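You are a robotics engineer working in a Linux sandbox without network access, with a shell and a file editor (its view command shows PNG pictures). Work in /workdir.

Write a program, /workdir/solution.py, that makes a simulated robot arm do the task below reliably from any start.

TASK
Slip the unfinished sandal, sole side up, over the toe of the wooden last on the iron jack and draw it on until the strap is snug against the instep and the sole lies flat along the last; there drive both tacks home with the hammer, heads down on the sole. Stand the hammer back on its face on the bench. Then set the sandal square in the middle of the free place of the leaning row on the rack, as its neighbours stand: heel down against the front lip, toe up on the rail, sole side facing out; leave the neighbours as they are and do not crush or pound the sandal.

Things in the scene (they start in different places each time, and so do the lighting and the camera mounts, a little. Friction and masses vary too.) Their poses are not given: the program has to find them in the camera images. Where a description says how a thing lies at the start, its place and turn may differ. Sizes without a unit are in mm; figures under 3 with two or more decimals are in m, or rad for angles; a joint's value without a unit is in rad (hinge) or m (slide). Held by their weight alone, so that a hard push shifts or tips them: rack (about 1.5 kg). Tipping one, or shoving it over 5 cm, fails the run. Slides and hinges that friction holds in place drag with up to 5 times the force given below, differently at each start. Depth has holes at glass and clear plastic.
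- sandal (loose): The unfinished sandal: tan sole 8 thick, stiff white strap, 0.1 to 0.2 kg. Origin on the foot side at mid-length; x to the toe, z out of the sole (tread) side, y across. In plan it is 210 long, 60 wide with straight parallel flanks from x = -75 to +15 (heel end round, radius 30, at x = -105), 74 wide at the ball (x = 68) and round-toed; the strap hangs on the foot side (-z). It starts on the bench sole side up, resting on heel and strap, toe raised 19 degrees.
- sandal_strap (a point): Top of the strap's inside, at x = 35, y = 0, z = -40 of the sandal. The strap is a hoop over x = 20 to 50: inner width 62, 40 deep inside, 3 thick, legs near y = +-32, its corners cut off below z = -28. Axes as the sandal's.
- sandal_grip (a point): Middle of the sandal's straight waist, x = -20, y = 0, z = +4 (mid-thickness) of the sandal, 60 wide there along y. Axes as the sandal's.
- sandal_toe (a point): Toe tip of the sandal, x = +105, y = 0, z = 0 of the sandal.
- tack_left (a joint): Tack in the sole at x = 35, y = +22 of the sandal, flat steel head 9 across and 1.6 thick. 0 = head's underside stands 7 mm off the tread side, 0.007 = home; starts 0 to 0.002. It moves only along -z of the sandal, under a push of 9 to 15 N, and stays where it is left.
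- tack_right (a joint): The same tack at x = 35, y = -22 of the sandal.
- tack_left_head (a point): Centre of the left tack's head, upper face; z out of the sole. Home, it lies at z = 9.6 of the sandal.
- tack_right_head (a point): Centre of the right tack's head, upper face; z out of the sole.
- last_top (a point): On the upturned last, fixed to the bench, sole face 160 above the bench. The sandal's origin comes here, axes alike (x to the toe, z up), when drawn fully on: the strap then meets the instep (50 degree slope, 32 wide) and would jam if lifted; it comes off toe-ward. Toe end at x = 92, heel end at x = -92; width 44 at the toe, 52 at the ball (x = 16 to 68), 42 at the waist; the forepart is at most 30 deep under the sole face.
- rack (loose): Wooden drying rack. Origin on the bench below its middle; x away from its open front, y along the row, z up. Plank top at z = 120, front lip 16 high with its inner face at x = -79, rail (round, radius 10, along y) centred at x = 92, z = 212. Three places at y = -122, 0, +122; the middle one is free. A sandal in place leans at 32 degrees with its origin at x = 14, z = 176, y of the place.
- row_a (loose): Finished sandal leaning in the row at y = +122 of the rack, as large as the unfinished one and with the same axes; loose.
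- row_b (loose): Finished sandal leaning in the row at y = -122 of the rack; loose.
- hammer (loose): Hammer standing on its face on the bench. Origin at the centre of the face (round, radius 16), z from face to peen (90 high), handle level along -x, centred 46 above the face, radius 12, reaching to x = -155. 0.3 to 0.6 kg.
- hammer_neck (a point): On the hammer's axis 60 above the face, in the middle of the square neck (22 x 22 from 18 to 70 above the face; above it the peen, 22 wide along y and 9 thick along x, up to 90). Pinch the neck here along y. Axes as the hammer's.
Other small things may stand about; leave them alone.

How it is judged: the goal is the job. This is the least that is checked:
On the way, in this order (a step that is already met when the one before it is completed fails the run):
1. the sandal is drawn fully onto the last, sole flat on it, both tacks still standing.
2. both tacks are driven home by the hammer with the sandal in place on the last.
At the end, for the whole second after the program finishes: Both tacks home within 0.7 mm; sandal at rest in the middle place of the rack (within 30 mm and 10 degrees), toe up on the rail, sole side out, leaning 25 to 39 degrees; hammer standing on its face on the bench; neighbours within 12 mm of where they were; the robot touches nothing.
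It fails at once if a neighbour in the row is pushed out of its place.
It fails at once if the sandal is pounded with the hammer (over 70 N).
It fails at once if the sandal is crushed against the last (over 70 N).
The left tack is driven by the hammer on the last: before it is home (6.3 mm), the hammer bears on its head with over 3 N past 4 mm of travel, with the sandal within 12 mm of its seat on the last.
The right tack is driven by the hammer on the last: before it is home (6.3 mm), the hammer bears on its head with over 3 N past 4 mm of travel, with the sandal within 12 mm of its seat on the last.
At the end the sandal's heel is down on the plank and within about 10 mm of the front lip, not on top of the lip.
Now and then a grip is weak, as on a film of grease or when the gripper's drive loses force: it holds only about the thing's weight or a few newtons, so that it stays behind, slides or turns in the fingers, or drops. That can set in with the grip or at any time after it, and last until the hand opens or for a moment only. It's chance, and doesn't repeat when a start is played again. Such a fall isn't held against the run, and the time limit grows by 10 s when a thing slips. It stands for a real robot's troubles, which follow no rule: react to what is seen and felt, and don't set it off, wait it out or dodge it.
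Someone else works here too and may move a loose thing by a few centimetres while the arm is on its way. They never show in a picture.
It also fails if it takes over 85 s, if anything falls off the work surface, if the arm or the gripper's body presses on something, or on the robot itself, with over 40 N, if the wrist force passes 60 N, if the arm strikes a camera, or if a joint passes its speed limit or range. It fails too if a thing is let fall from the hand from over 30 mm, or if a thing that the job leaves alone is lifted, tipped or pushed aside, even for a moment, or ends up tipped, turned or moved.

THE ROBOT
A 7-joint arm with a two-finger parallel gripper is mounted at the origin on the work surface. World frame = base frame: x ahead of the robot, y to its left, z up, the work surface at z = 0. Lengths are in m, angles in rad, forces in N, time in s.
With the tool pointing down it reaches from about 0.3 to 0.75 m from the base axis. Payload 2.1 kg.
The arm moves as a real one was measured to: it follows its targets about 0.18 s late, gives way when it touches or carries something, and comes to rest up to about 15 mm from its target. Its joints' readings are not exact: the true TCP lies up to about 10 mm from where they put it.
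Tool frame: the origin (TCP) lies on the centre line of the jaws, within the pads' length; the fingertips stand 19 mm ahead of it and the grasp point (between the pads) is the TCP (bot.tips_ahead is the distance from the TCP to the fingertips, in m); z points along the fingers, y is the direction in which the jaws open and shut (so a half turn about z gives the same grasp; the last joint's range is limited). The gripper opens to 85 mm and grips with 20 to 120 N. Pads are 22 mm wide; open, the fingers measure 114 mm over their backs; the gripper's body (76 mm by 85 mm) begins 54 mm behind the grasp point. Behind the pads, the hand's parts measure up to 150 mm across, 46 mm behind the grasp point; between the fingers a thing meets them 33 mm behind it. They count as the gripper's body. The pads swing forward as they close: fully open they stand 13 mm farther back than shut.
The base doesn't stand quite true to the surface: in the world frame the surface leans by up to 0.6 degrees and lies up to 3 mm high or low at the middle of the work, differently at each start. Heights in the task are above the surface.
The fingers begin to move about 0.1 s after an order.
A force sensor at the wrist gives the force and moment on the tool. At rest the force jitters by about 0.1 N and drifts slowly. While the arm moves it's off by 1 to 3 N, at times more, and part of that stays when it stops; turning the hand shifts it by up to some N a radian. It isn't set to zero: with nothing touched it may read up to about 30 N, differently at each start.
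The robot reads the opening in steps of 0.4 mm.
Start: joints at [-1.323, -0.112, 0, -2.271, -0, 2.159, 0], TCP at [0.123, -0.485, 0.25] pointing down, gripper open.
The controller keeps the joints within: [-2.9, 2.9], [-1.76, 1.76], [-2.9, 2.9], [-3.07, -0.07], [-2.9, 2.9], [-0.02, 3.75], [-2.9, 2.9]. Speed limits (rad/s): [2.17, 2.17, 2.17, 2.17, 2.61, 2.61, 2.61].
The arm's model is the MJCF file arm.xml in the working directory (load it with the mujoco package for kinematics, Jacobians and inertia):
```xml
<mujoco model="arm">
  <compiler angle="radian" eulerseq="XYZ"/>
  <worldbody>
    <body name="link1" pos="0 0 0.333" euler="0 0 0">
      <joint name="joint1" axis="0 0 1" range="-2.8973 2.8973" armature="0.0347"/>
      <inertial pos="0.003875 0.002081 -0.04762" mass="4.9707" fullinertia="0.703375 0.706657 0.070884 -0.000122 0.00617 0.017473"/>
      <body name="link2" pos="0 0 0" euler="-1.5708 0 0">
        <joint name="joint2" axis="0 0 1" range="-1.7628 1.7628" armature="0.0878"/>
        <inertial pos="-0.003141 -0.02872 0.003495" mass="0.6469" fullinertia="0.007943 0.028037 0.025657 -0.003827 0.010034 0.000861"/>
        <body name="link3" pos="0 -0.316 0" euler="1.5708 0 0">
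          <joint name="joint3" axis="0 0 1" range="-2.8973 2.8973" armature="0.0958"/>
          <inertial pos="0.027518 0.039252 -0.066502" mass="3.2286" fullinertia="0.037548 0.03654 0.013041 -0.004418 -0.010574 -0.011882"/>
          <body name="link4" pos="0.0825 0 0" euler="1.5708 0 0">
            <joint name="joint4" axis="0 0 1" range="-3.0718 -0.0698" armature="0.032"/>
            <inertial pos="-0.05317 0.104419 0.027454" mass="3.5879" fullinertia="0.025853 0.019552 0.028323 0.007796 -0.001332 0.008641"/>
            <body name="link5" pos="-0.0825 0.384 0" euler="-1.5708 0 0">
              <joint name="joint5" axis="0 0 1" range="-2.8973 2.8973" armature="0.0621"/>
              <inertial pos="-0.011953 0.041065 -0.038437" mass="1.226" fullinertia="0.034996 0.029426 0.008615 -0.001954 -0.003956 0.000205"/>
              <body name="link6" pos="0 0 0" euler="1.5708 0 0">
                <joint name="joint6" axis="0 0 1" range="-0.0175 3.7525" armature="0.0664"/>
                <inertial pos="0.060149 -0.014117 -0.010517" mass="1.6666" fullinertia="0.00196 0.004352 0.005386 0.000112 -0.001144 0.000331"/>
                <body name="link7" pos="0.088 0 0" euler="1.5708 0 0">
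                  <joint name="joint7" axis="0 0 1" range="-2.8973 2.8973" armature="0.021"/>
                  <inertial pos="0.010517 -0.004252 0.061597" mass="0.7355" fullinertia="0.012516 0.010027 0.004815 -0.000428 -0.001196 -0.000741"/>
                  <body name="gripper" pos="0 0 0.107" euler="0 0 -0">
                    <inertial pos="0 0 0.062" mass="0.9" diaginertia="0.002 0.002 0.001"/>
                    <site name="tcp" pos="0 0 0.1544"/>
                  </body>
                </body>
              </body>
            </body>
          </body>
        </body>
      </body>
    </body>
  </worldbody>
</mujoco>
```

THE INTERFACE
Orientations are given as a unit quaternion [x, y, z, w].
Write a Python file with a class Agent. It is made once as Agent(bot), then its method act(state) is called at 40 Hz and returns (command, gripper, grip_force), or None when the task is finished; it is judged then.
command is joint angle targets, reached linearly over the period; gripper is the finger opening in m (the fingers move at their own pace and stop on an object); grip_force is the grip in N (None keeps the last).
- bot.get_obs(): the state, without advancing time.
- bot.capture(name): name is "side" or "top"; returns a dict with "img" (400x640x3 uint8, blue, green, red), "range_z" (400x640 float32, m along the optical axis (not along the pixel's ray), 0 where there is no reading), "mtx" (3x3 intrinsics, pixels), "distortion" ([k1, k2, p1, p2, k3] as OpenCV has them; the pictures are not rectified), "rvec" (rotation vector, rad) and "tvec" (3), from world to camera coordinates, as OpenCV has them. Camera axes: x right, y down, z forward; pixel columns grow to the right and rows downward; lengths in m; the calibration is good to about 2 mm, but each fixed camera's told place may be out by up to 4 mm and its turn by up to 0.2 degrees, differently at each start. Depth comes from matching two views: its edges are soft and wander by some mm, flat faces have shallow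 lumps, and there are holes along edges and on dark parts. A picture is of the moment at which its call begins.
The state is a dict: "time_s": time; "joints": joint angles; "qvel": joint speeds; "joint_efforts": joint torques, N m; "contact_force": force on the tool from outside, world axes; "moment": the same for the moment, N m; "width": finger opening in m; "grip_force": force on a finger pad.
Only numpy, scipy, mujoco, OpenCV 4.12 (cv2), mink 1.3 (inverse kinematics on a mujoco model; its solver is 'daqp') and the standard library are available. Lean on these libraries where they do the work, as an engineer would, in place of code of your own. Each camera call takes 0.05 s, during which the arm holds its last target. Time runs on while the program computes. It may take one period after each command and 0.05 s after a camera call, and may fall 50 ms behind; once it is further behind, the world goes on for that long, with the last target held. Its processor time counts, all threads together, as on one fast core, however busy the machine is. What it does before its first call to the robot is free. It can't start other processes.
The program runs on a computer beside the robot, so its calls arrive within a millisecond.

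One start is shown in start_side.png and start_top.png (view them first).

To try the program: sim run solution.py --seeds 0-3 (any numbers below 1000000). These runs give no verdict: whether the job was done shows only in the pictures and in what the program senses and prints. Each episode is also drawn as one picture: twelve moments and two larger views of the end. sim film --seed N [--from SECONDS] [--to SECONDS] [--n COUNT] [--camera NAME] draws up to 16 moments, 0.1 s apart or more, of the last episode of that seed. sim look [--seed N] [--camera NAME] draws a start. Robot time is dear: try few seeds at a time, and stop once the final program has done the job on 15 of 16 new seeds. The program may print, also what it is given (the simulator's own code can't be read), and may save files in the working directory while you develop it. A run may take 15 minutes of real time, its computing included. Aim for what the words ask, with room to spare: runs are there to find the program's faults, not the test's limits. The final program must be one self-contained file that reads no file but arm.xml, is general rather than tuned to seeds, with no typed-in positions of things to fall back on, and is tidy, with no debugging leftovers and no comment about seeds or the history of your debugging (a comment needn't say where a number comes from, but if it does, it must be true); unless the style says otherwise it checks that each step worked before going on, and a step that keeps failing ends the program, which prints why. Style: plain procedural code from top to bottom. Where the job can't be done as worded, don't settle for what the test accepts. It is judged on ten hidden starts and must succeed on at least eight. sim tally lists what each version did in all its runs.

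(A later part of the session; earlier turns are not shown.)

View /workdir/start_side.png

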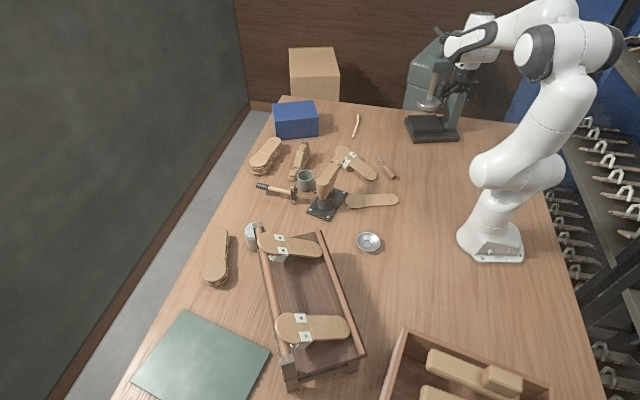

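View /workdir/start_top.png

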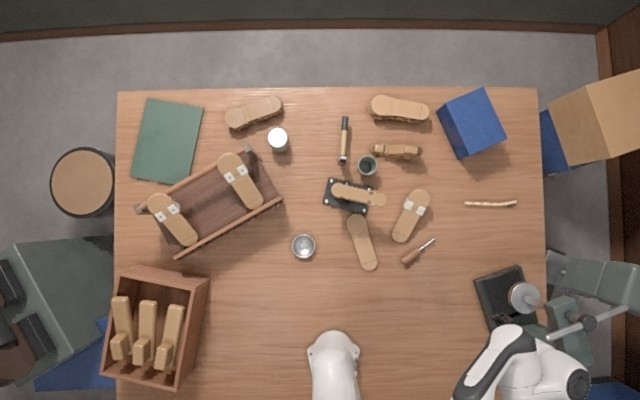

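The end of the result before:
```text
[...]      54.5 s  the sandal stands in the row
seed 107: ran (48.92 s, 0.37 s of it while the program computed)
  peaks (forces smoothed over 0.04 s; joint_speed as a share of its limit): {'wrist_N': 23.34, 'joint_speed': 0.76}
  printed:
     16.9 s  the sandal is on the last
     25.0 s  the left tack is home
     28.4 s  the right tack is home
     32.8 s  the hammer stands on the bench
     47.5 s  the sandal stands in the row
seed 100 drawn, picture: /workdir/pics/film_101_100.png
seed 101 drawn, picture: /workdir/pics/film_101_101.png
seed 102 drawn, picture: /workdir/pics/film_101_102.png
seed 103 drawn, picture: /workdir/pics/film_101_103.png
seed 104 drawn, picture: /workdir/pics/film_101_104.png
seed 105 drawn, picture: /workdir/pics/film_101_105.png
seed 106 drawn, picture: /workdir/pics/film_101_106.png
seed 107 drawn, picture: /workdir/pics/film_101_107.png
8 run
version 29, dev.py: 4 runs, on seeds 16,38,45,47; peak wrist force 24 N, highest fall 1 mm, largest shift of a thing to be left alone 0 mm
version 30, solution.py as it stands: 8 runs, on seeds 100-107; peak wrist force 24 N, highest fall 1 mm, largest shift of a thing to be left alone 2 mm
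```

```bash
cd /workdir && sim run solution.py --seeds 108-115 > r2.txt; cat r2.txt; sim tally | tail -1
```

View /workdir/pics/film_101_105.png

```text
seed 108: ran (52.43 s, 0.36 s of it while the program computed)
  peaks (forces smoothed over 0.04 s; joint_speed as a share of its limit): {'wrist_N': 23.41, 'joint_speed': 0.76}; upsets: ['sandal was moved 27 mm at 2.1 s']
  printed:
      3.4 s  the sandal has been moved
     19.4 s  the sandal is on the last
     27.4 s  the left tack is home
     30.8 s  the right tack is home
     35.2 s  the hammer stands on the bench
     51.0 s  the sandal stands in the row
seed 109: ran (47.45 s, 0.12 s of it while the program computed)
  peaks (forces smoothed over 0.04 s; joint_speed as a share of its limit): {'wrist_N': 23.46, 'joint_speed': 0.8}
  printed:
     15.9 s  the sandal is on the last
     23.9 s  the left tack is home
     27.2 s  the right tack is home
     31.5 s  the hammer stands on the bench
     46.0 s  the sandal stands in the row
seed 110: ran (51.67 s, 0.59 s of it while the program computed)
  peaks (forces smoothed over 0.04 s; joint_speed as a share of its limit): {'wrist_N': 23.38, 'joint_speed': 0.76}
  printed:
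     19.0 s  the sandal is on the last
     27.2 s  the left tack is home
     30.5 s  the right tack is home
     34.9 s  the hammer stands on the bench
     50.3 s  the sandal stands in the row
seed 111: ran (48.5 s, 0.38 s of it while the program computed)
  peaks (forces smoothed over 0.04 s; joint_speed as a share of its limit): {'wrist_N': 23.08, 'joint_speed': 0.77}
  printed:
     16.4 s  the sandal is on the last
     24.4 s  the left tack is home
     27.8 s  the right tack is home
     32.1 s  the hammer stands on the bench
     47.1 s  the sandal stands in the row
seed 112: ran (60.38 s, 0.45 s of it while the program computed)
  peaks (forces smoothed over 0.04 s; joint_speed as a share of its limit): {'wrist_N': 23.18, 'joint_speed': 0.8}
  printed:
     17.7 s  the sandal is on the last
     23.6 s  the sandal has shifted on the last
     36.1 s  the left tack is home
     39.4 s  the right tack is home
     43.9 s  the hammer stands on the bench
     59.0 s  the sandal stands in the row
seed 113: ran (49.18 s, 0.28 s of it while the program computed)
  peaks (forces smoothed over 0.04 s; joint_speed as a share of its limit): {'wrist_N': 24.24, 'joint_speed': 0.8}
  printed:
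     17.1 s  the sandal is on the last
     25.1 s  the left tack is home
     28.5 s  the right tack is home
     32.9 s  the hammer stands on the bench
     47.8 s  the sandal stands in the row
seed 114: ran (48.15 s, 0.28 s of it while the program computed)
  peaks (forces smoothed over 0.04 s; joint_speed as a share of its limit): {'wrist_N': 24.02, 'joint_speed': 0.79}
  printed:
     16.2 s  the sandal is on the last
     24.3 s  the left tack is home
     27.7 s  the right tack is home
     32.1 s  the hammer stands on the bench
     46.8 s  the sandal stands in the row
seed 115: ran (48.21 s, 0.23 s of it while the program computed)
  peaks (forces smoothed over 0.04 s; joint_speed as a share of its limit): {'wrist_N': 22.83, 'joint_speed': 0.78}
  printed:
     16.3 s  the sandal is on the last
     24.4 s  the left tack is home
     27.7 s  the right tack is home
     32.2 s  the hammer stands on the bench
     46.8 s  the sandal stands in the row
seed 108 drawn, picture: /workdir/pics/film_109_108.png
seed 109 drawn, picture: /workdir/pics/film_109_109.png
seed 110 drawn, picture: /workdir/pics/film_109_110.png
seed 111 drawn, picture: /workdir/pics/film_109_111.png
seed 112 drawn, picture: /workdir/pics/film_109_112.png
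seed 113 drawn, picture: /workdir/pics/film_109_113.png
seed 114 drawn, picture: /workdir/pics/film_109_114.png
seed 115 drawn, picture: /workdir/pics/film_109_115.png
8 run
version 30, solution.py as it stands: 16 runs, on seeds 100-115; peak wrist force 24 N, highest fall 1 mm, largest shift of a thing to be left alone 14 mm
```

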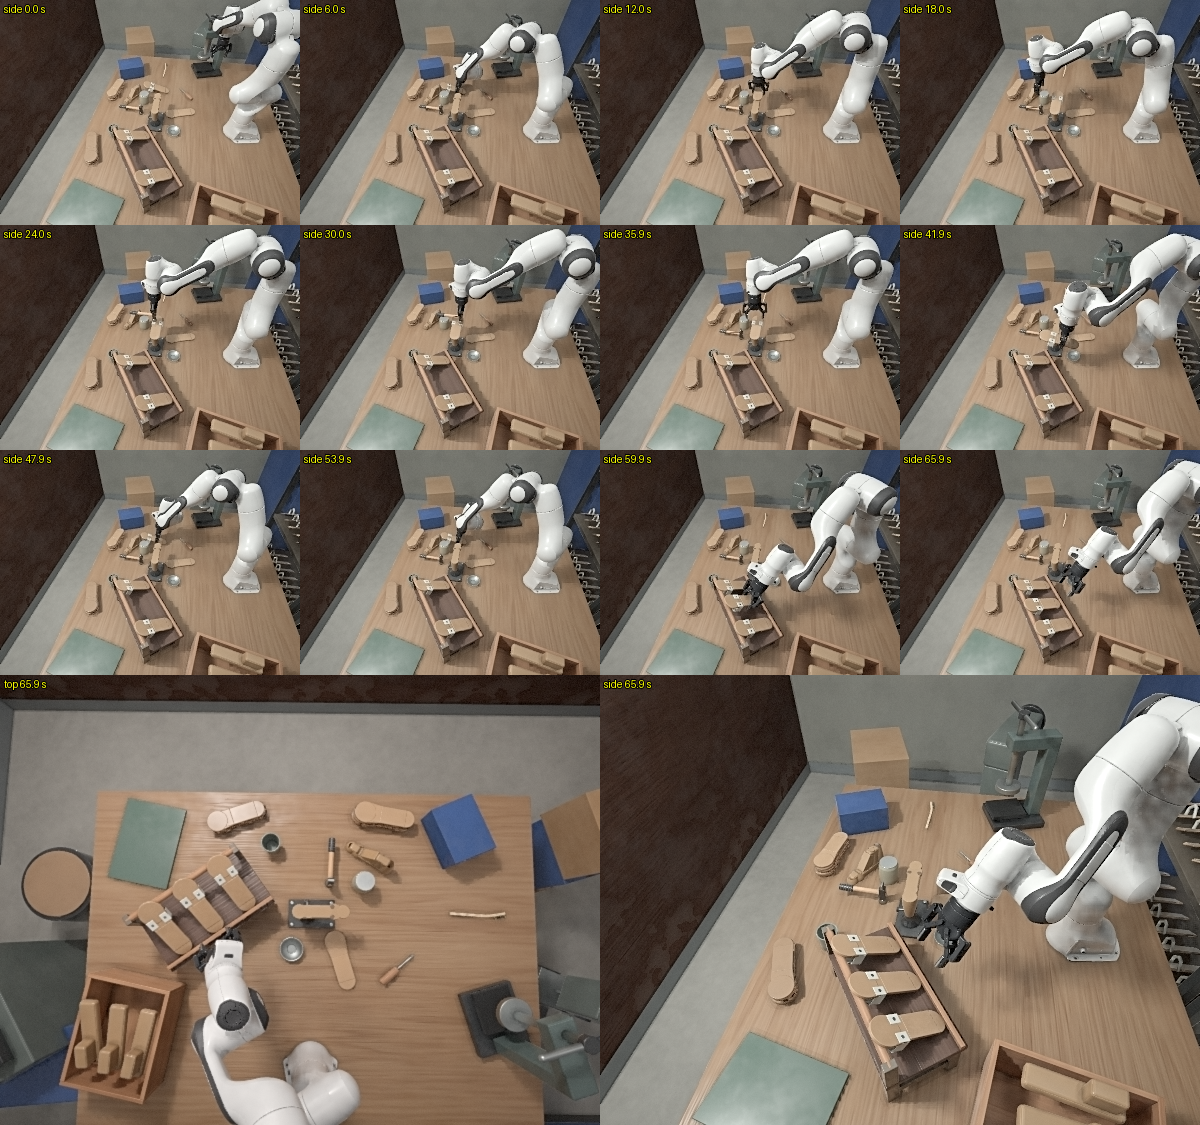

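```bash
cd /workdir && for s in $(seq 100 115); do sim film --seed $s --from 0 --to 99 --n 2 --camera top; done 2>&1 | tee films.txt | tail -3; python -c "
import cv2;print(cv2.imread(open('films.txt').read().split()[-1]).shape)"
```

```text
picture: /workdir/pics/part_16_113.png
picture: /workdir/pics/part_17_114.png
picture: /workdir/pics/part_18_115.png
(450, 1200, 3)
```

```bash
cd /workdir && python - <<'EOF'
import cv2,numpy as np
fs=[l.split()[-1] for l in open('films.txt')]
out=[]
for f in fs[8:]:
    im=cv2.imread(f);a,b=im[:,:600],im[:,600:]
    g=lambda x:cv2.cvtColor(x,cv2.COLOR_BGR2GRAY)
    d=np.dstack([g(a),g(a),g(b)])[100:340,90:540];d=cv2.resize(d,None,fx=2,fy=2,interpolation=cv2.INTER_CUBIC);cv2.putText(d,f[-7:-4],(5,25),0,.9,(0,255,255),2);out.append(d)
cv2.imwrite('pics/s.png',np.vstack([np.hstack(out[i:i+2]) for i in range(0,8,2)]))
EOF
```

View /workdir/pics/s.png

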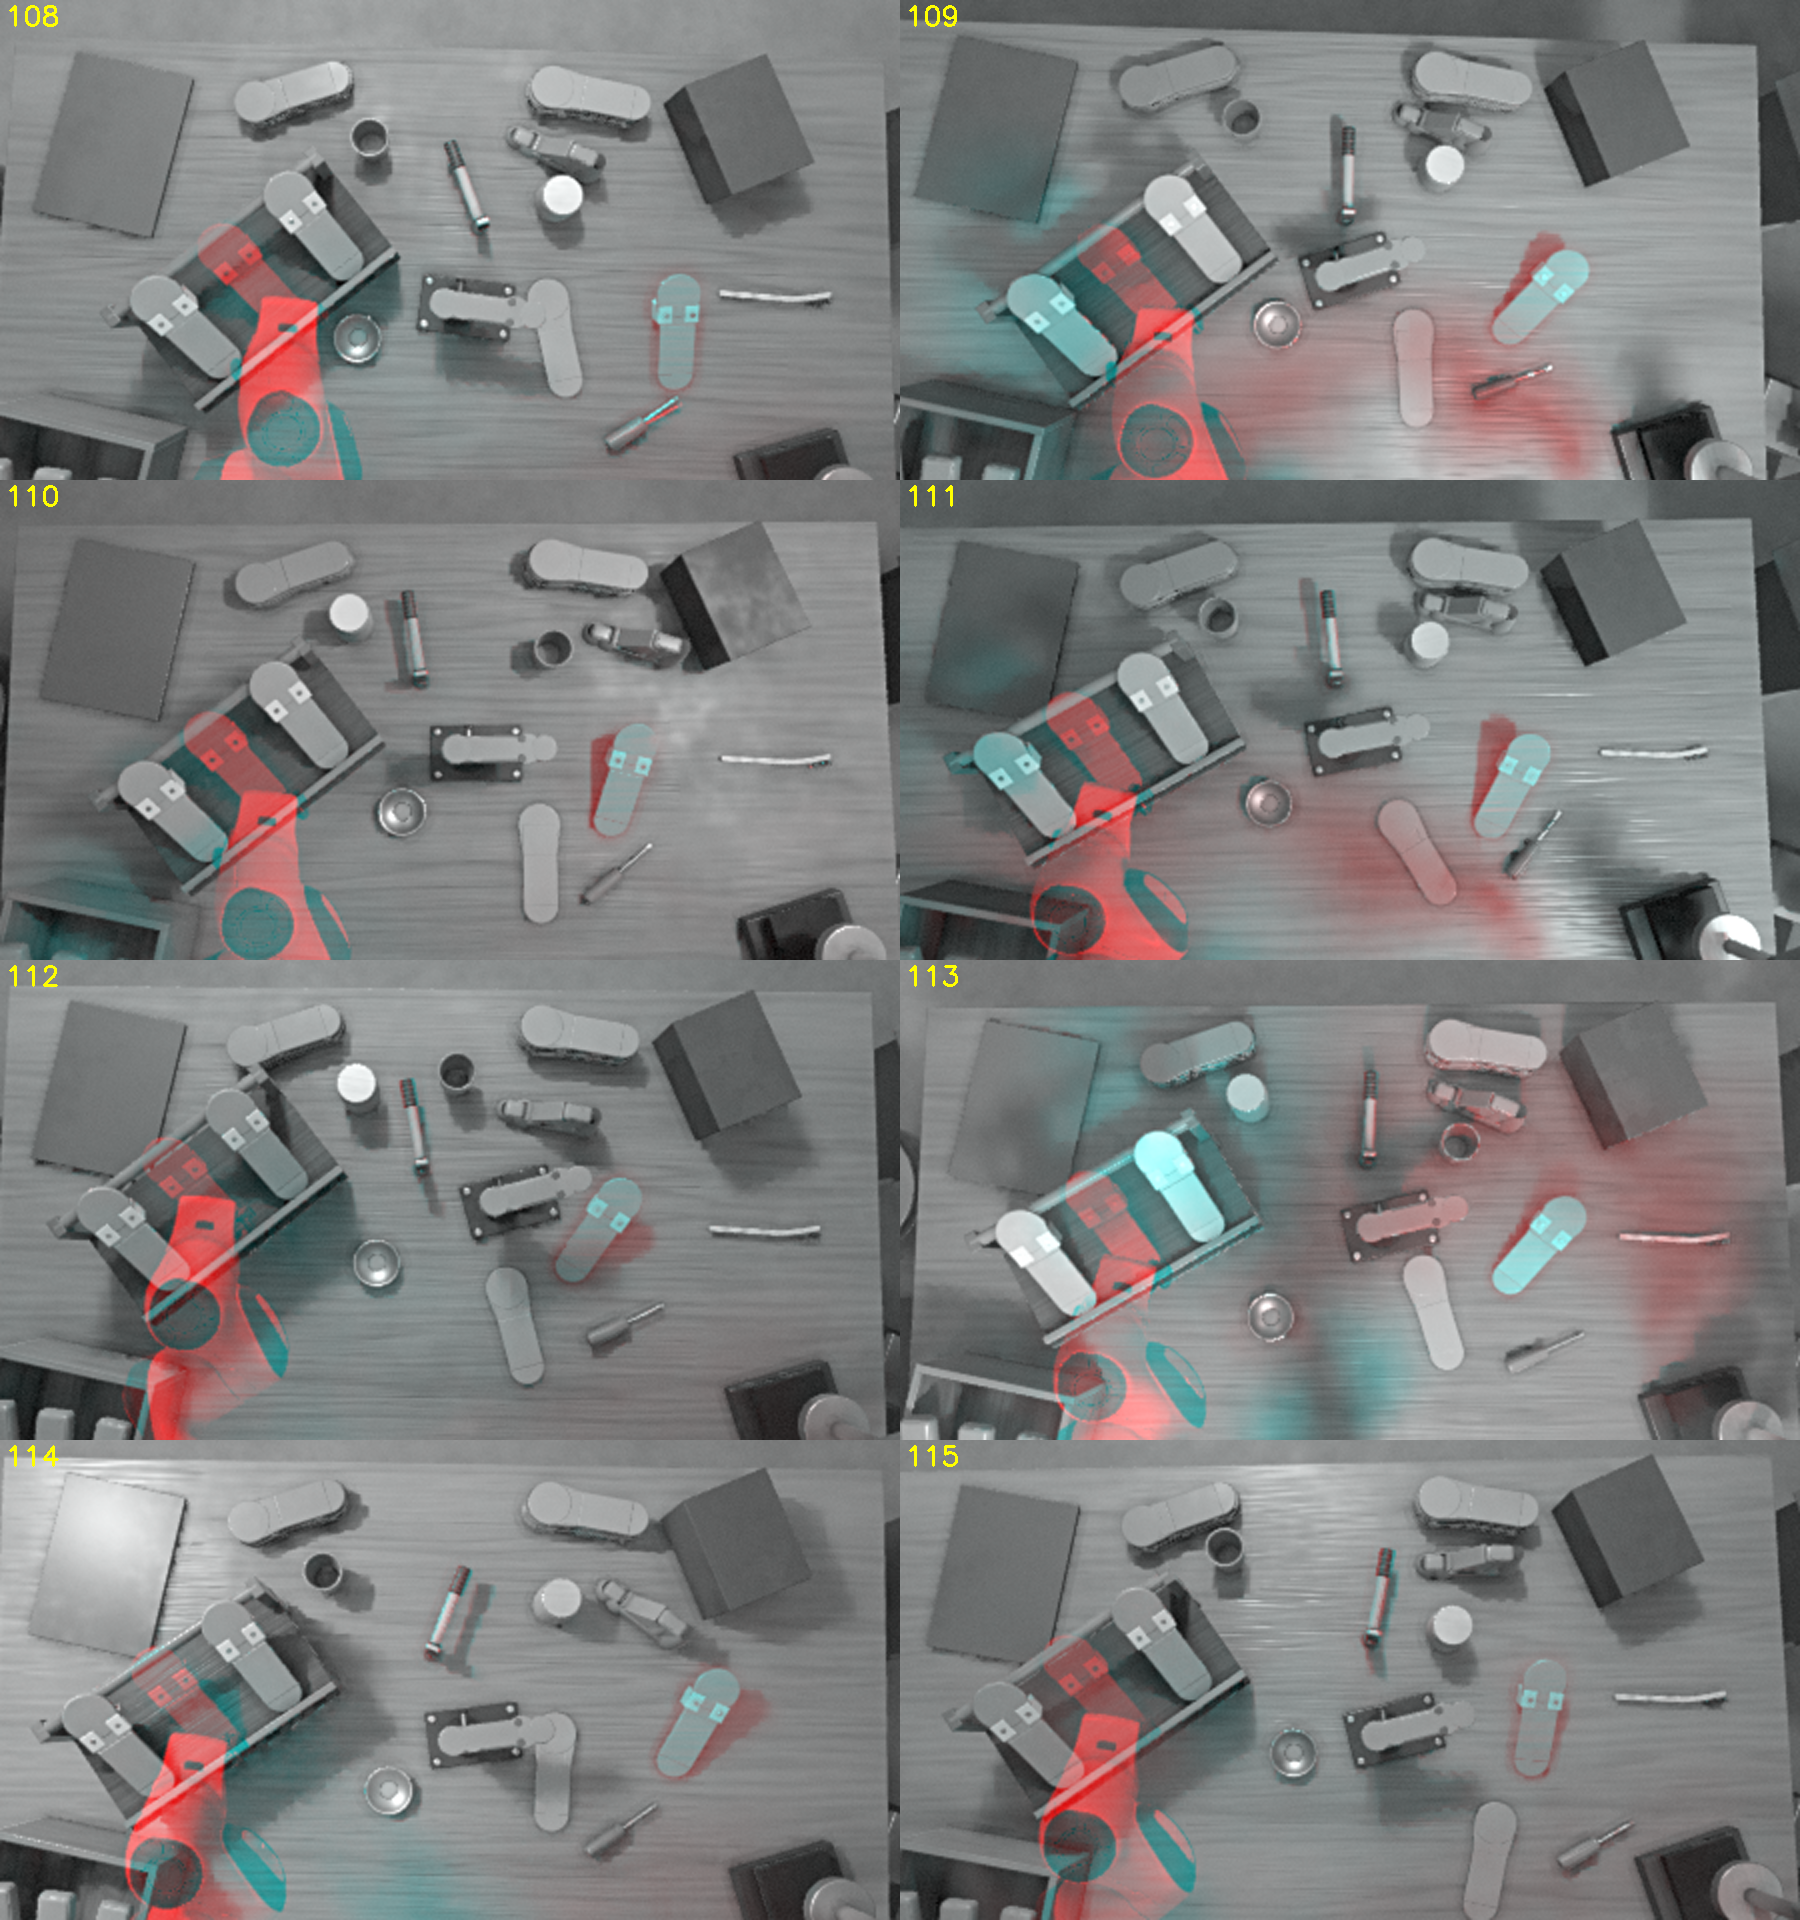

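```bash
cd /workdir && for t in "1.9 2.5" "3.3 5.5" "6.2 6.8" "7.5 10"; do set -- $t; sim film --seed 108 --from $1 --to $2 --n 2 --camera side;  sim film --seed 108 --from $1 --to $2 --n 2 --camera top; done > f2.txt; python - <<'EOF'
import cv2,numpy as np
fs=[l.split()[-1] for l in open('f2.txt')]
o=[]
for k in range(0,8,2):
    s,t=cv2.imread(fs[k]),cv2.imread(fs[k+1])
    for x in(0,600):
        a=cv2.resize(t[220:340,x+370:x+490],None,fx=3.5,fy=3.5,interpolation=cv2.INTER_CUBIC);a[:25,:120]=t[:25,x:x+120]
        b=cv2.resize(s[120:240,x+280:x+400],None,fx=3.5,fy=3.5,interpolation=cv2.INTER_CUBIC);o.append(np.hstack([a,b]))
cv2.imwrite('pics/s.png',np.vstack([np.hstack(o[i:i+2]) for i in range(0,8,2)]))
EOF
```

View /workdir/pics/s.png

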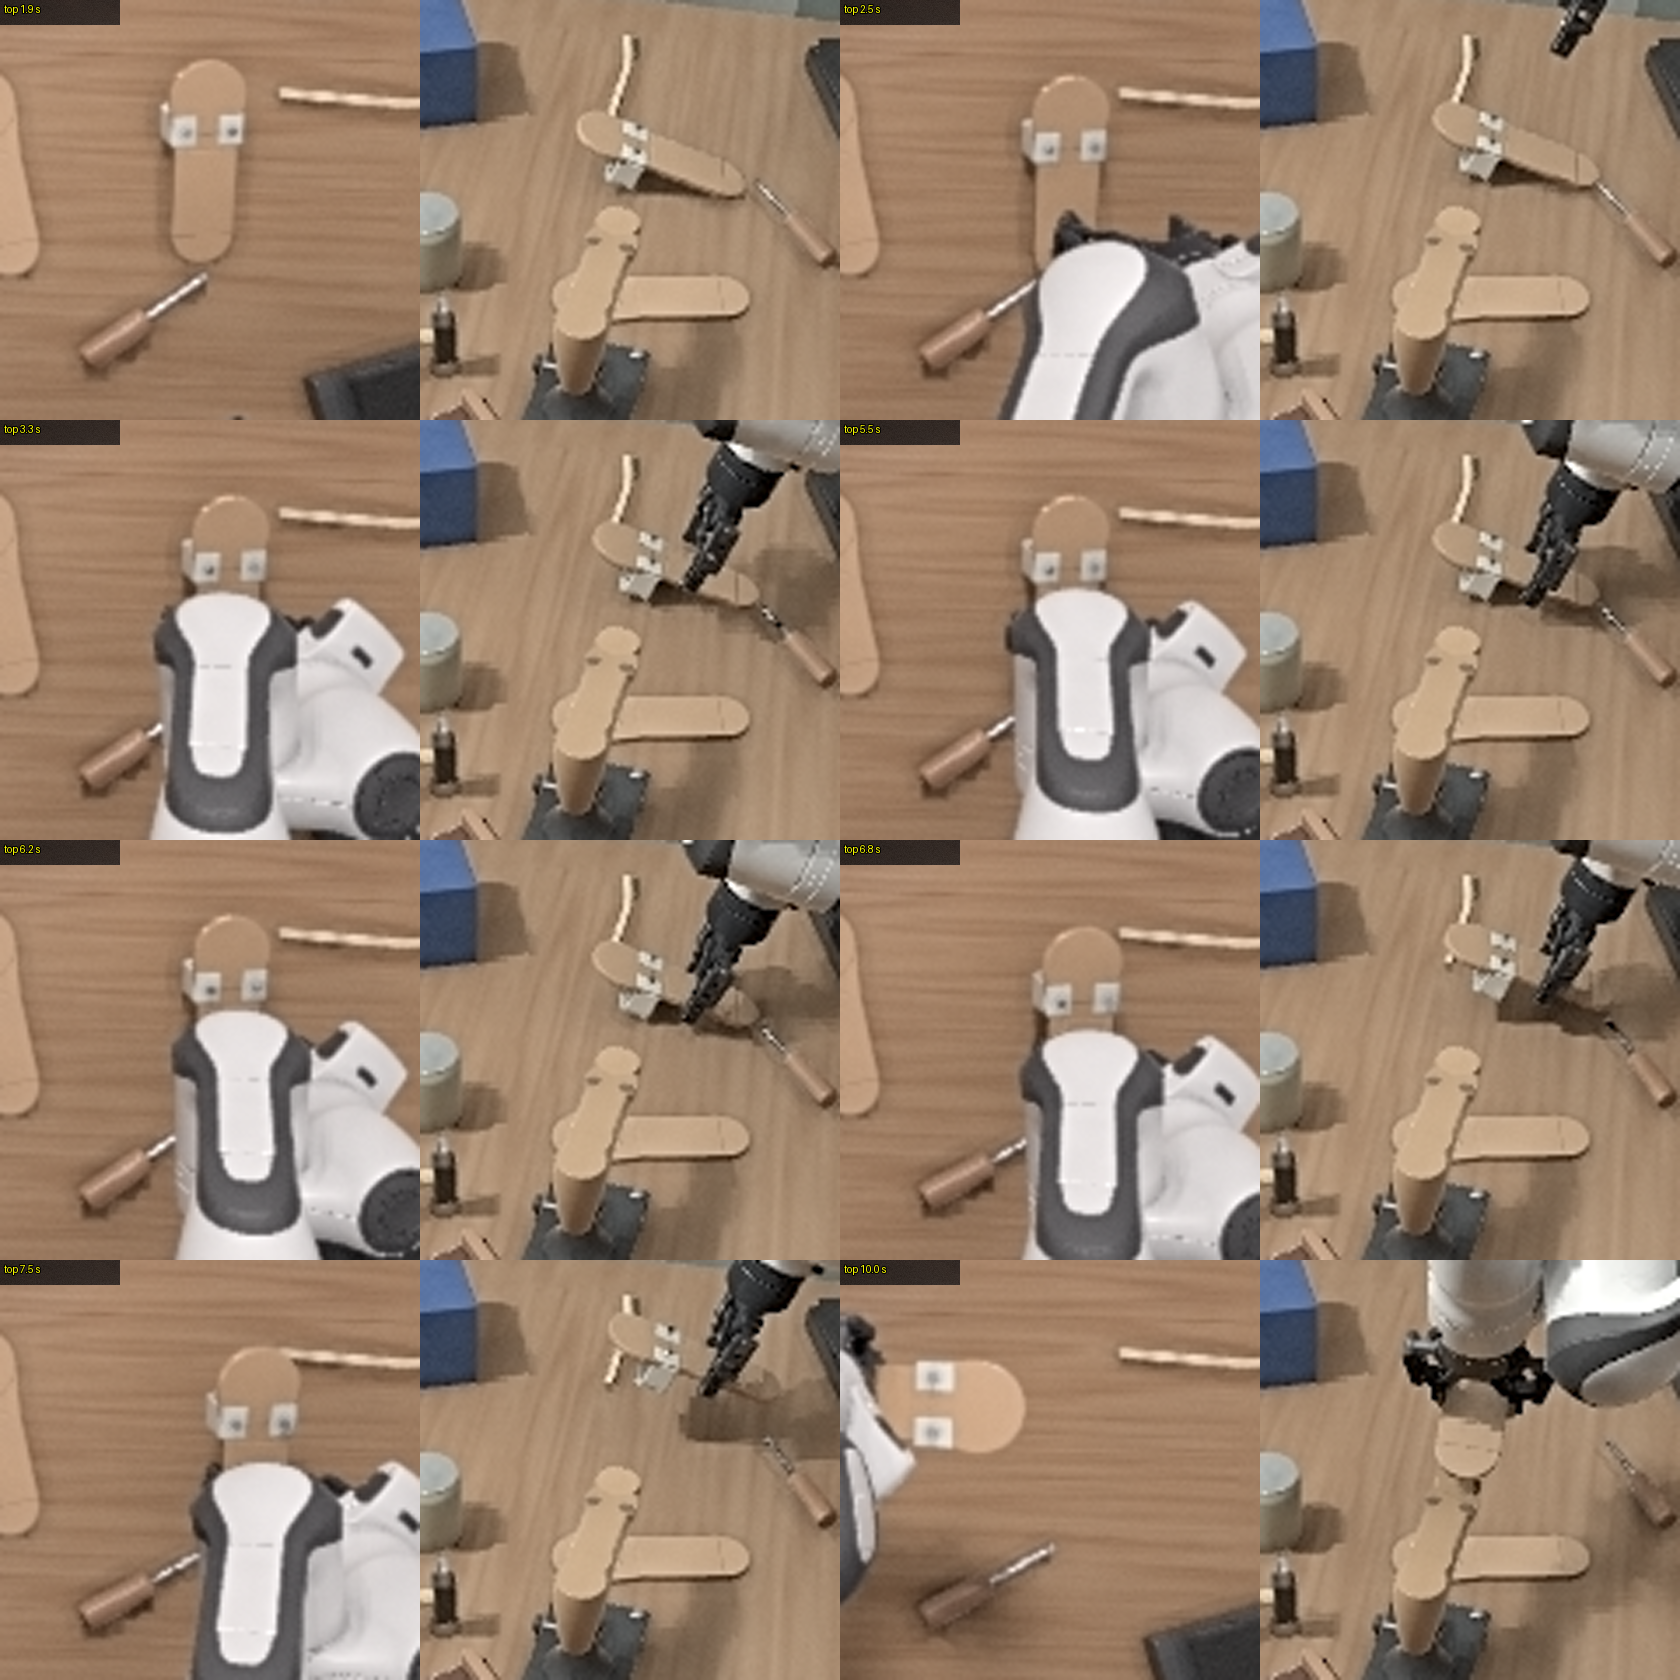

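```bash
cd /workdir && python - <<'EOF'
import cv2,numpy as np
fs=[l.split()[-1] for l in open('films.txt')]
out=[]
for f in fs[:8]:
    im=cv2.imread(f);a,b=im[:,:600],im[:,600:]
    g=lambda x:cv2.cvtColor(x,cv2.COLOR_BGR2GRAY)
    d=np.dstack([g(a),g(a),g(b)])[100:340,90:540];d=cv2.resize(d,None,fx=2,fy=2,interpolation=cv2.INTER_CUBIC);cv2.putText(d,f[-7:-4],(5,25),0,.9,(0,255,255),2);out.append(d)
cv2.imwrite('pics/s.png',np.vstack([np.hstack(out[i:i+2]) for i in range(0,8,2)]))
EOF
for t in "17.6 23.5" "28.5 35.9"; do set -- $t; sim film --seed 112 --from $1 --to $2 --n 2 --camera side; done > f2.txt
for s in $(seq 100 115); do sim film --seed $s --from 0 --to 99 --n 2 --camera side; done > f3.txt
python - <<'EOF'
import cv2,numpy as np
o=[]
for f in [l.split()[-1] for l in open('f2.txt')]:
    s=cv2.imread(f)
    for x in(0,600):
        a=cv2.resize(s[150:260,x+250:x+360],None,fx=4,fy=4,interpolation=cv2.INTER_CUBIC);a[:25,:120]=s[:25,x:x+120];o.append(a)
rows=[np.hstack(o)];o=[]
for f in [l.split()[-1] for l in open('f3.txt')]:
    a=cv2.resize(cv2.imread(f)[175:395,600+190:600+410],None,fx=2,fy=2,interpolation=cv2.INTER_CUBIC);cv2.putText(a,f[-7:-4],(5,25),0,.9,(0,255,255),2);o.append(a)
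rows+=[np.hstack(o[i:i+4]) for i in range(0,16,4)]
cv2.imwrite('pics/s1.png',np.vstack(rows))
EOF
```

View /workdir/pics/s.png

View /workdir/pics/s1.png

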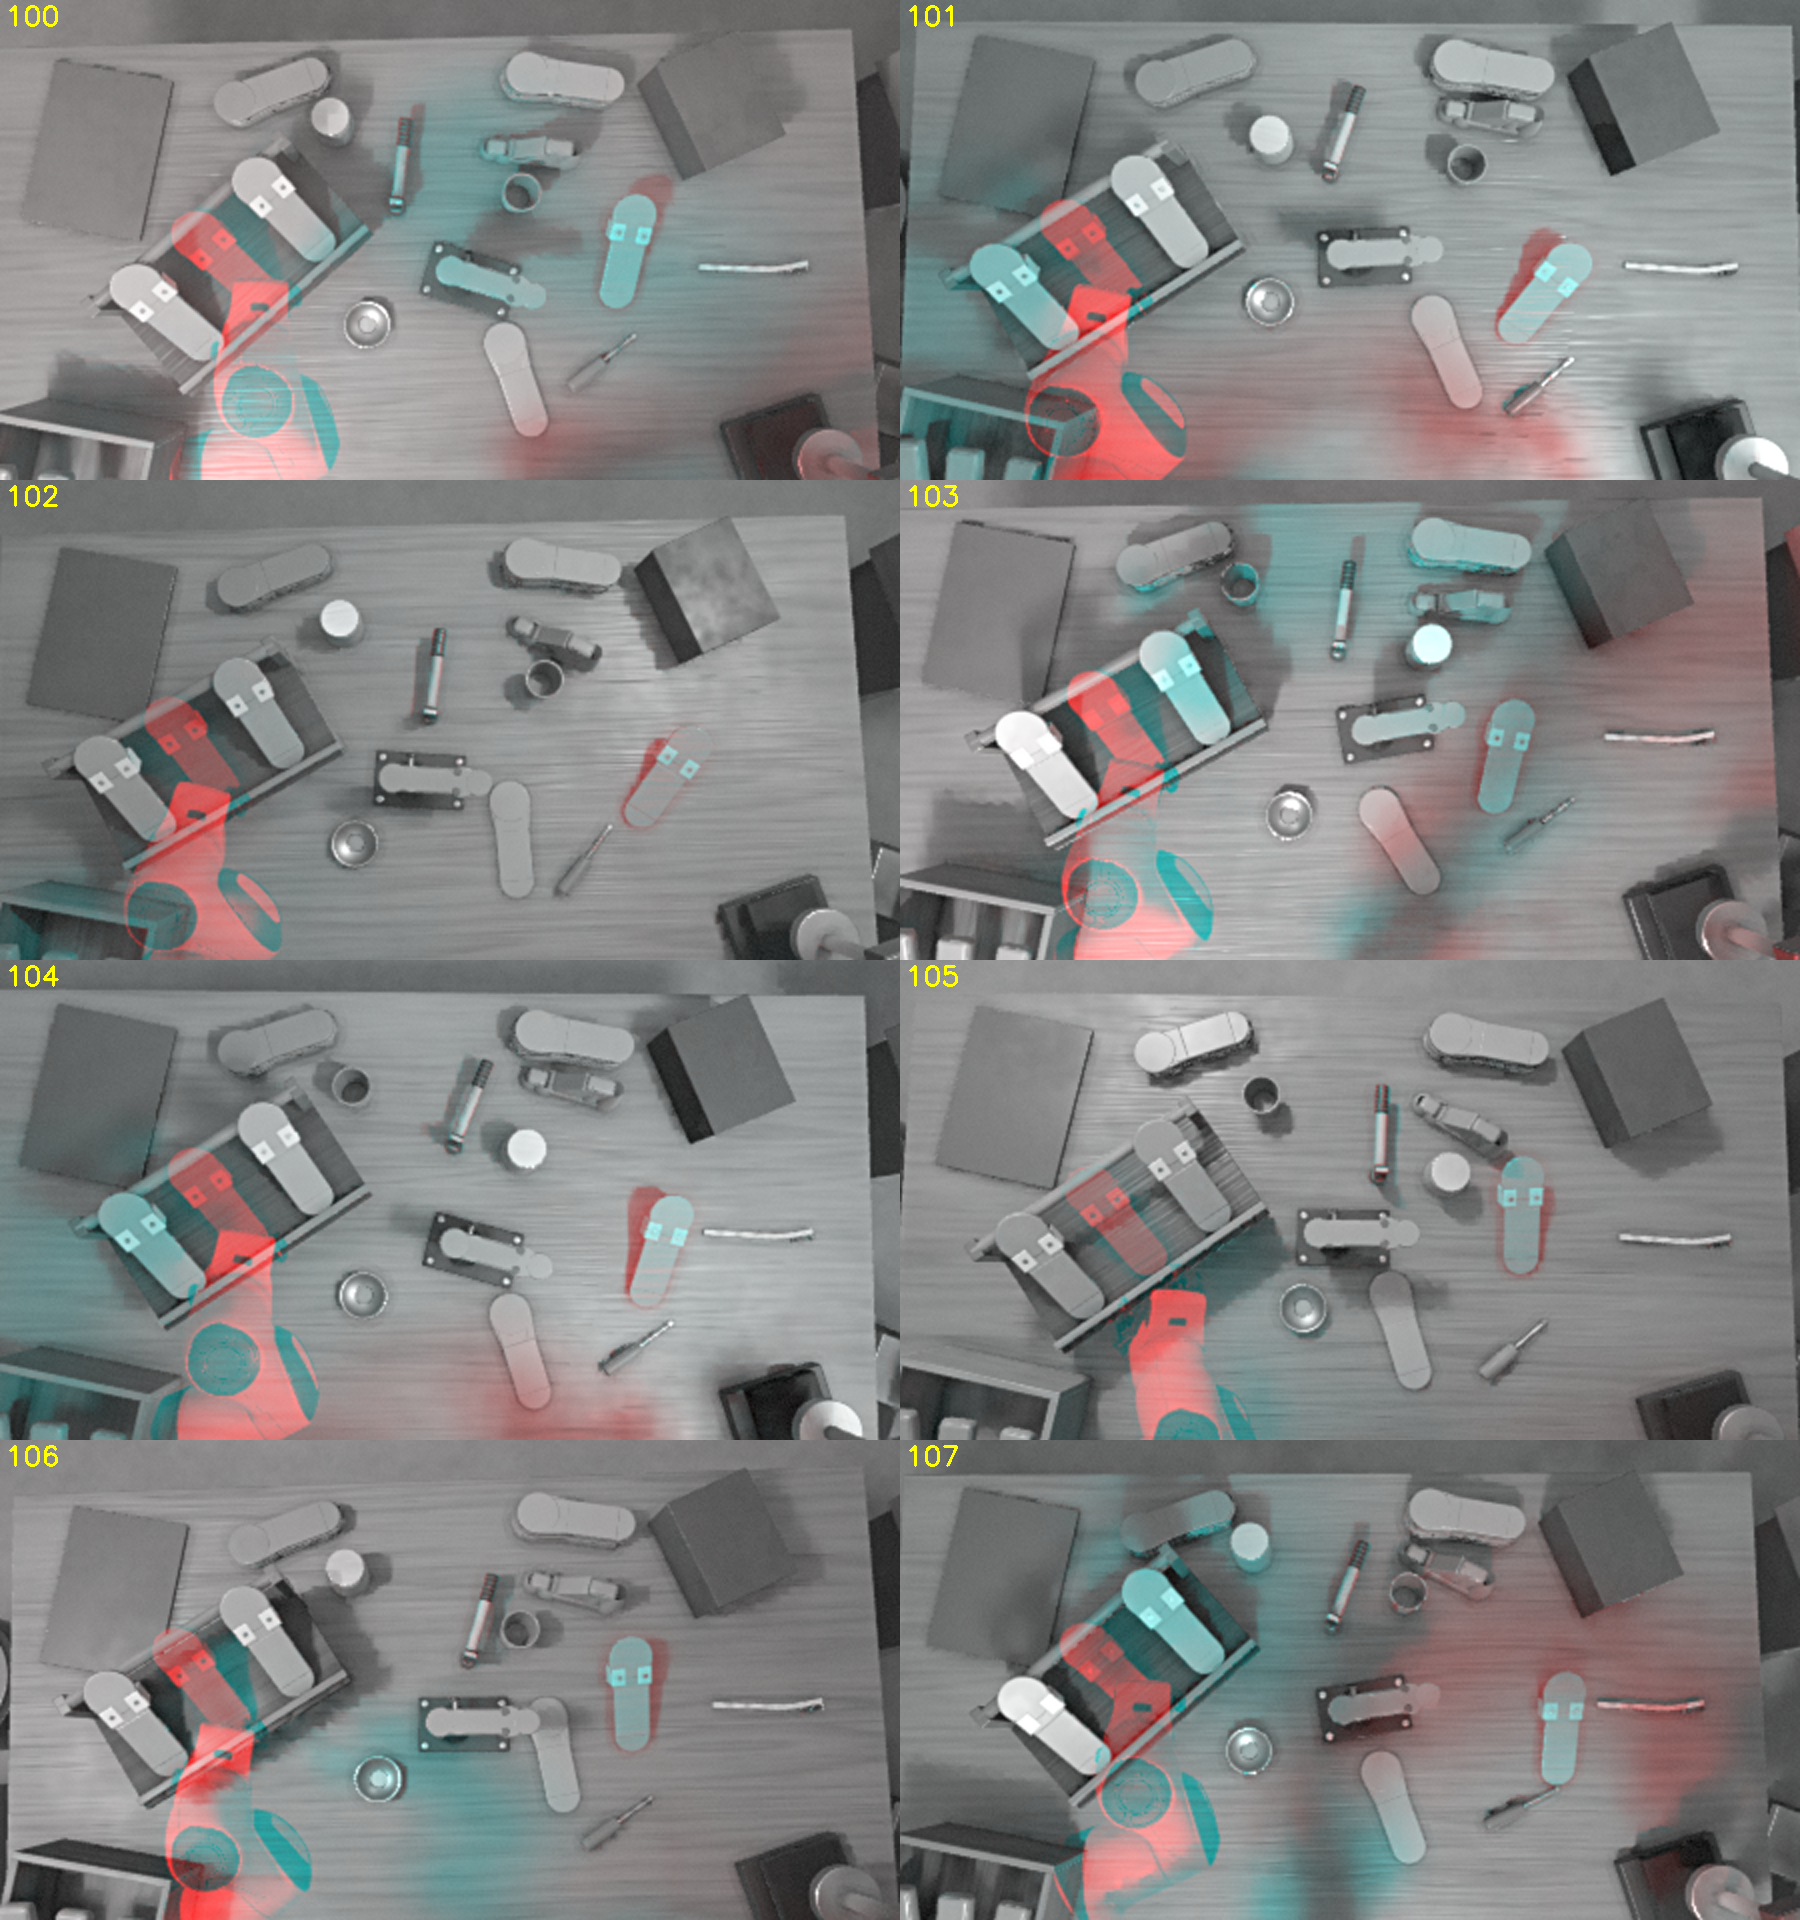

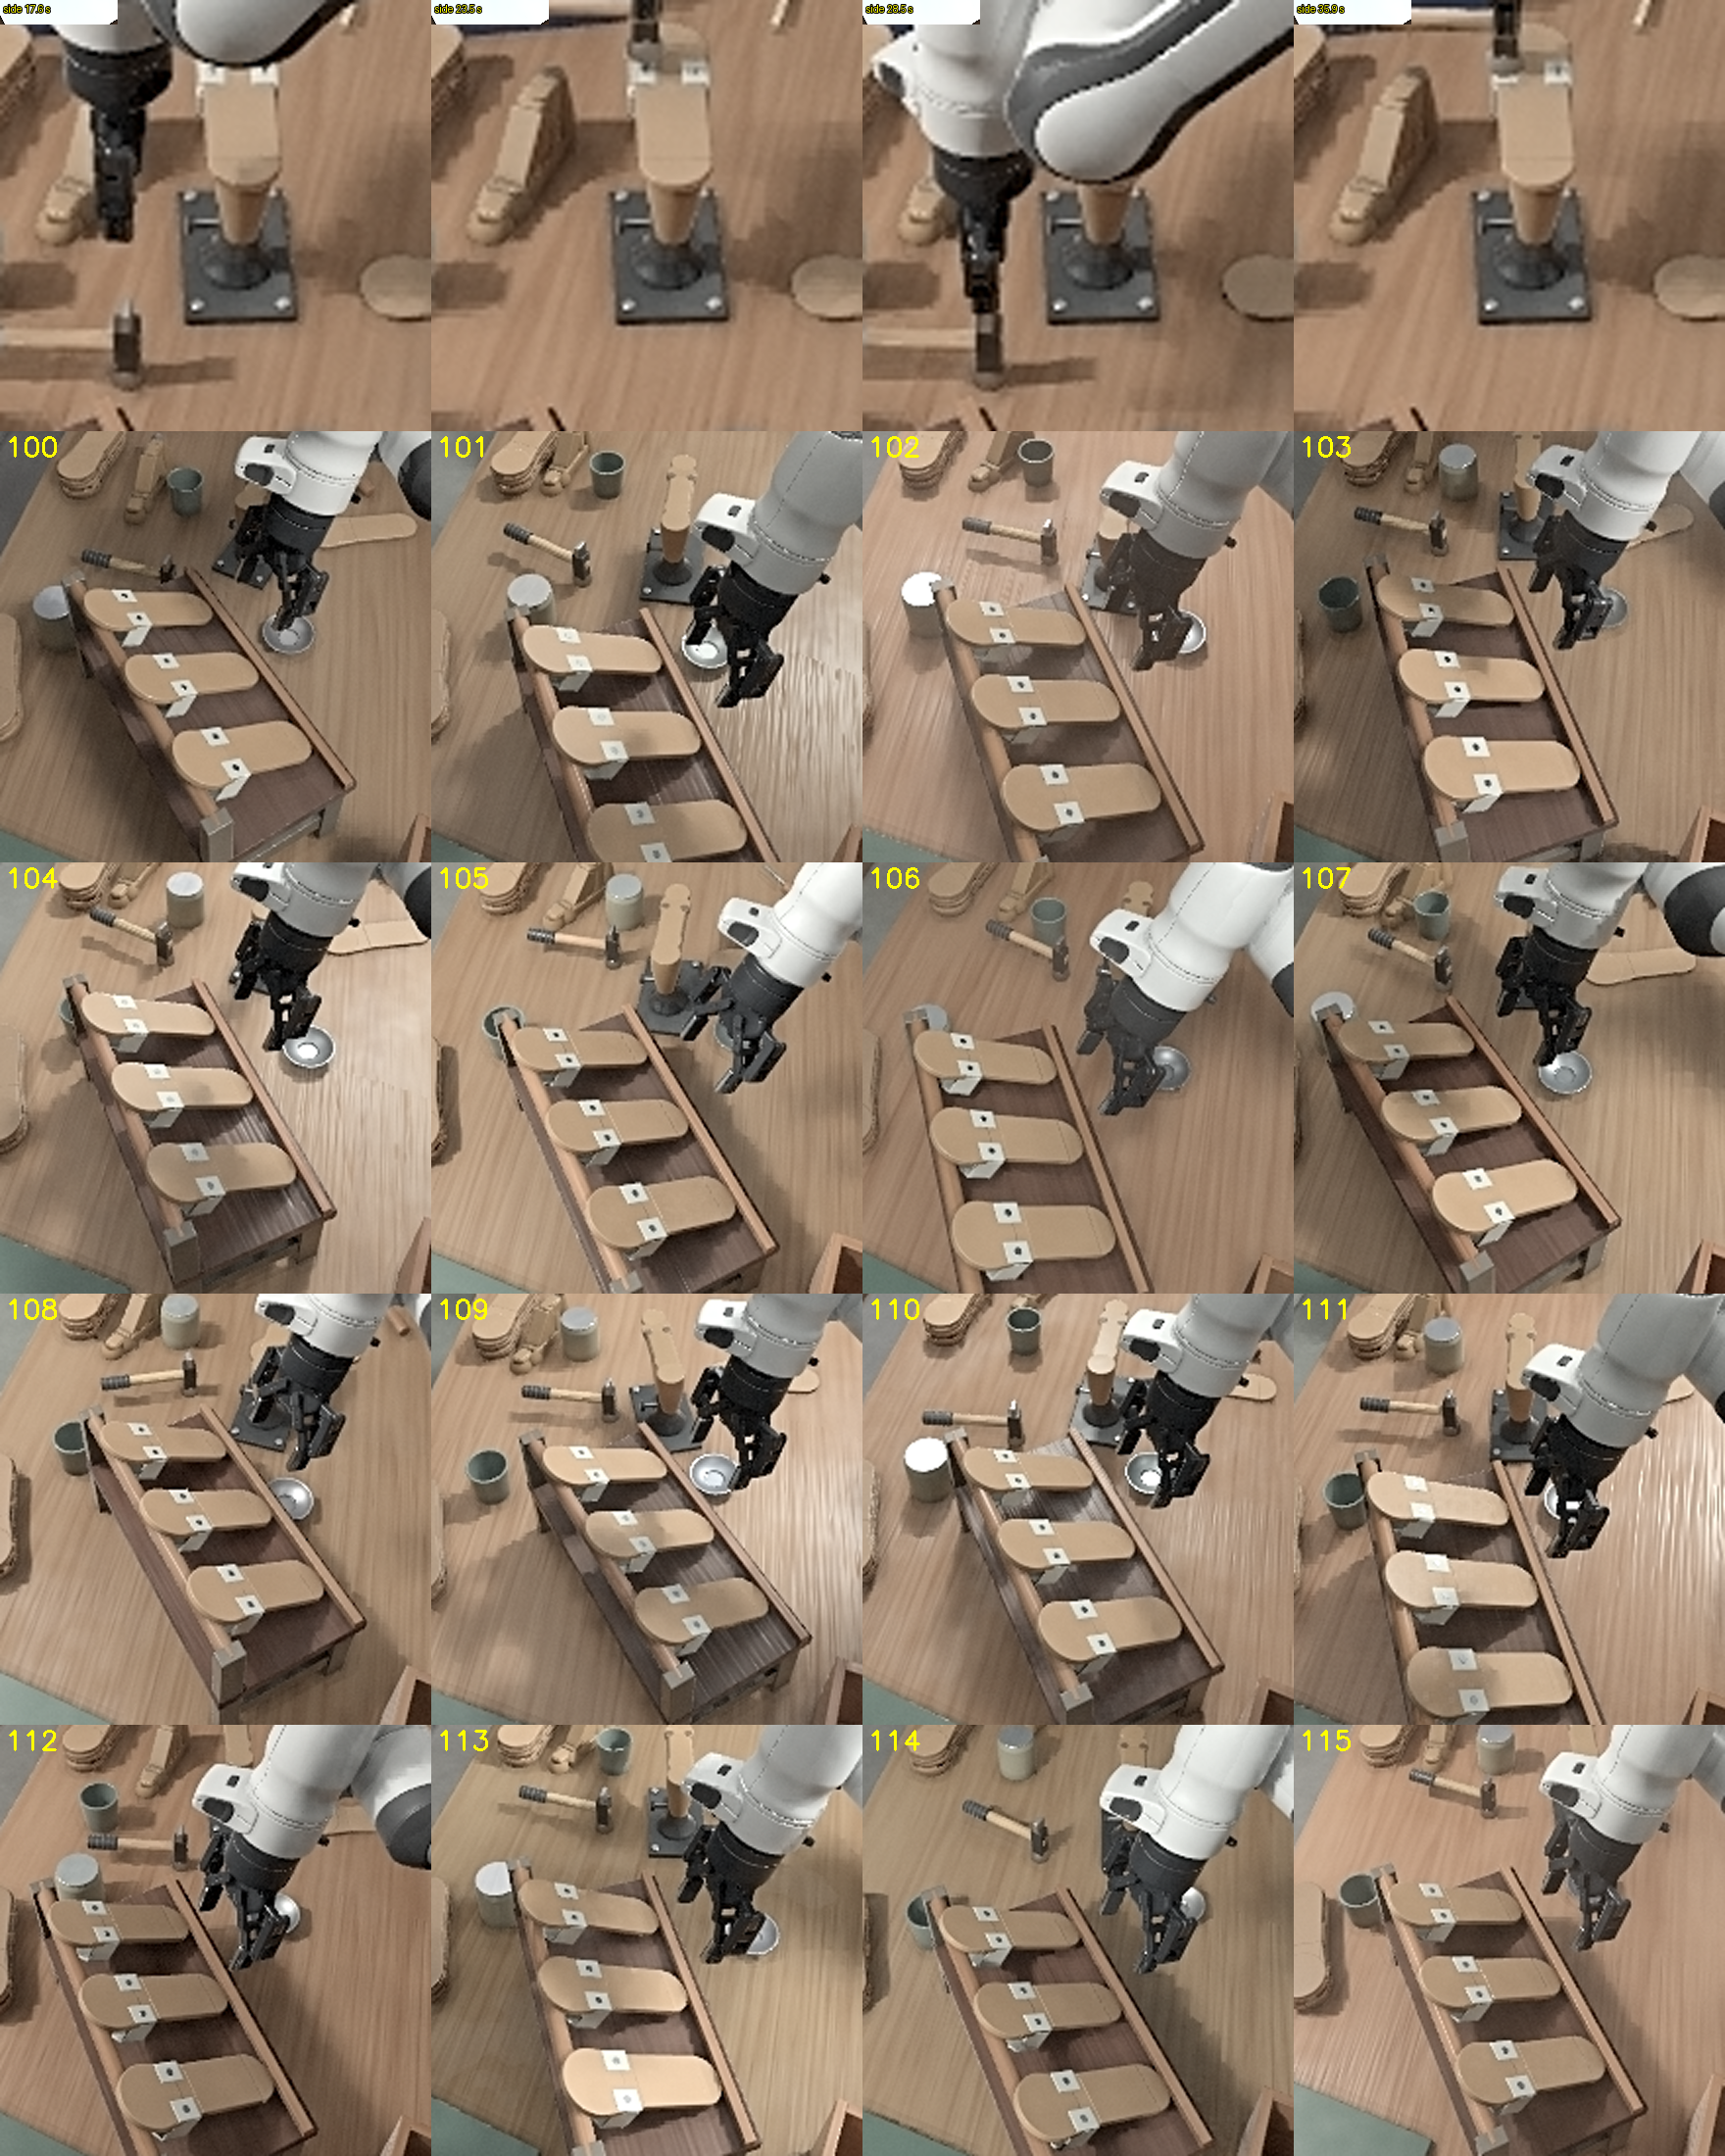

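```bash
cd /workdir && md5sum solution.py && grep -n "open(\|\.xml\|dbg\|seed" solution.py; sim tally | tail -1
```

```text
a86b6633bce086294ca8611e8d5c4f15  solution.py
375:    model = mujoco.MjModel.from_xml_path("arm.xml")
version 30, solution.py as it stands: 16 runs, on seeds 100-115; peak wrist force 24 N, highest fall 1 mm, largest shift of a thing to be left alone 14 mm
```

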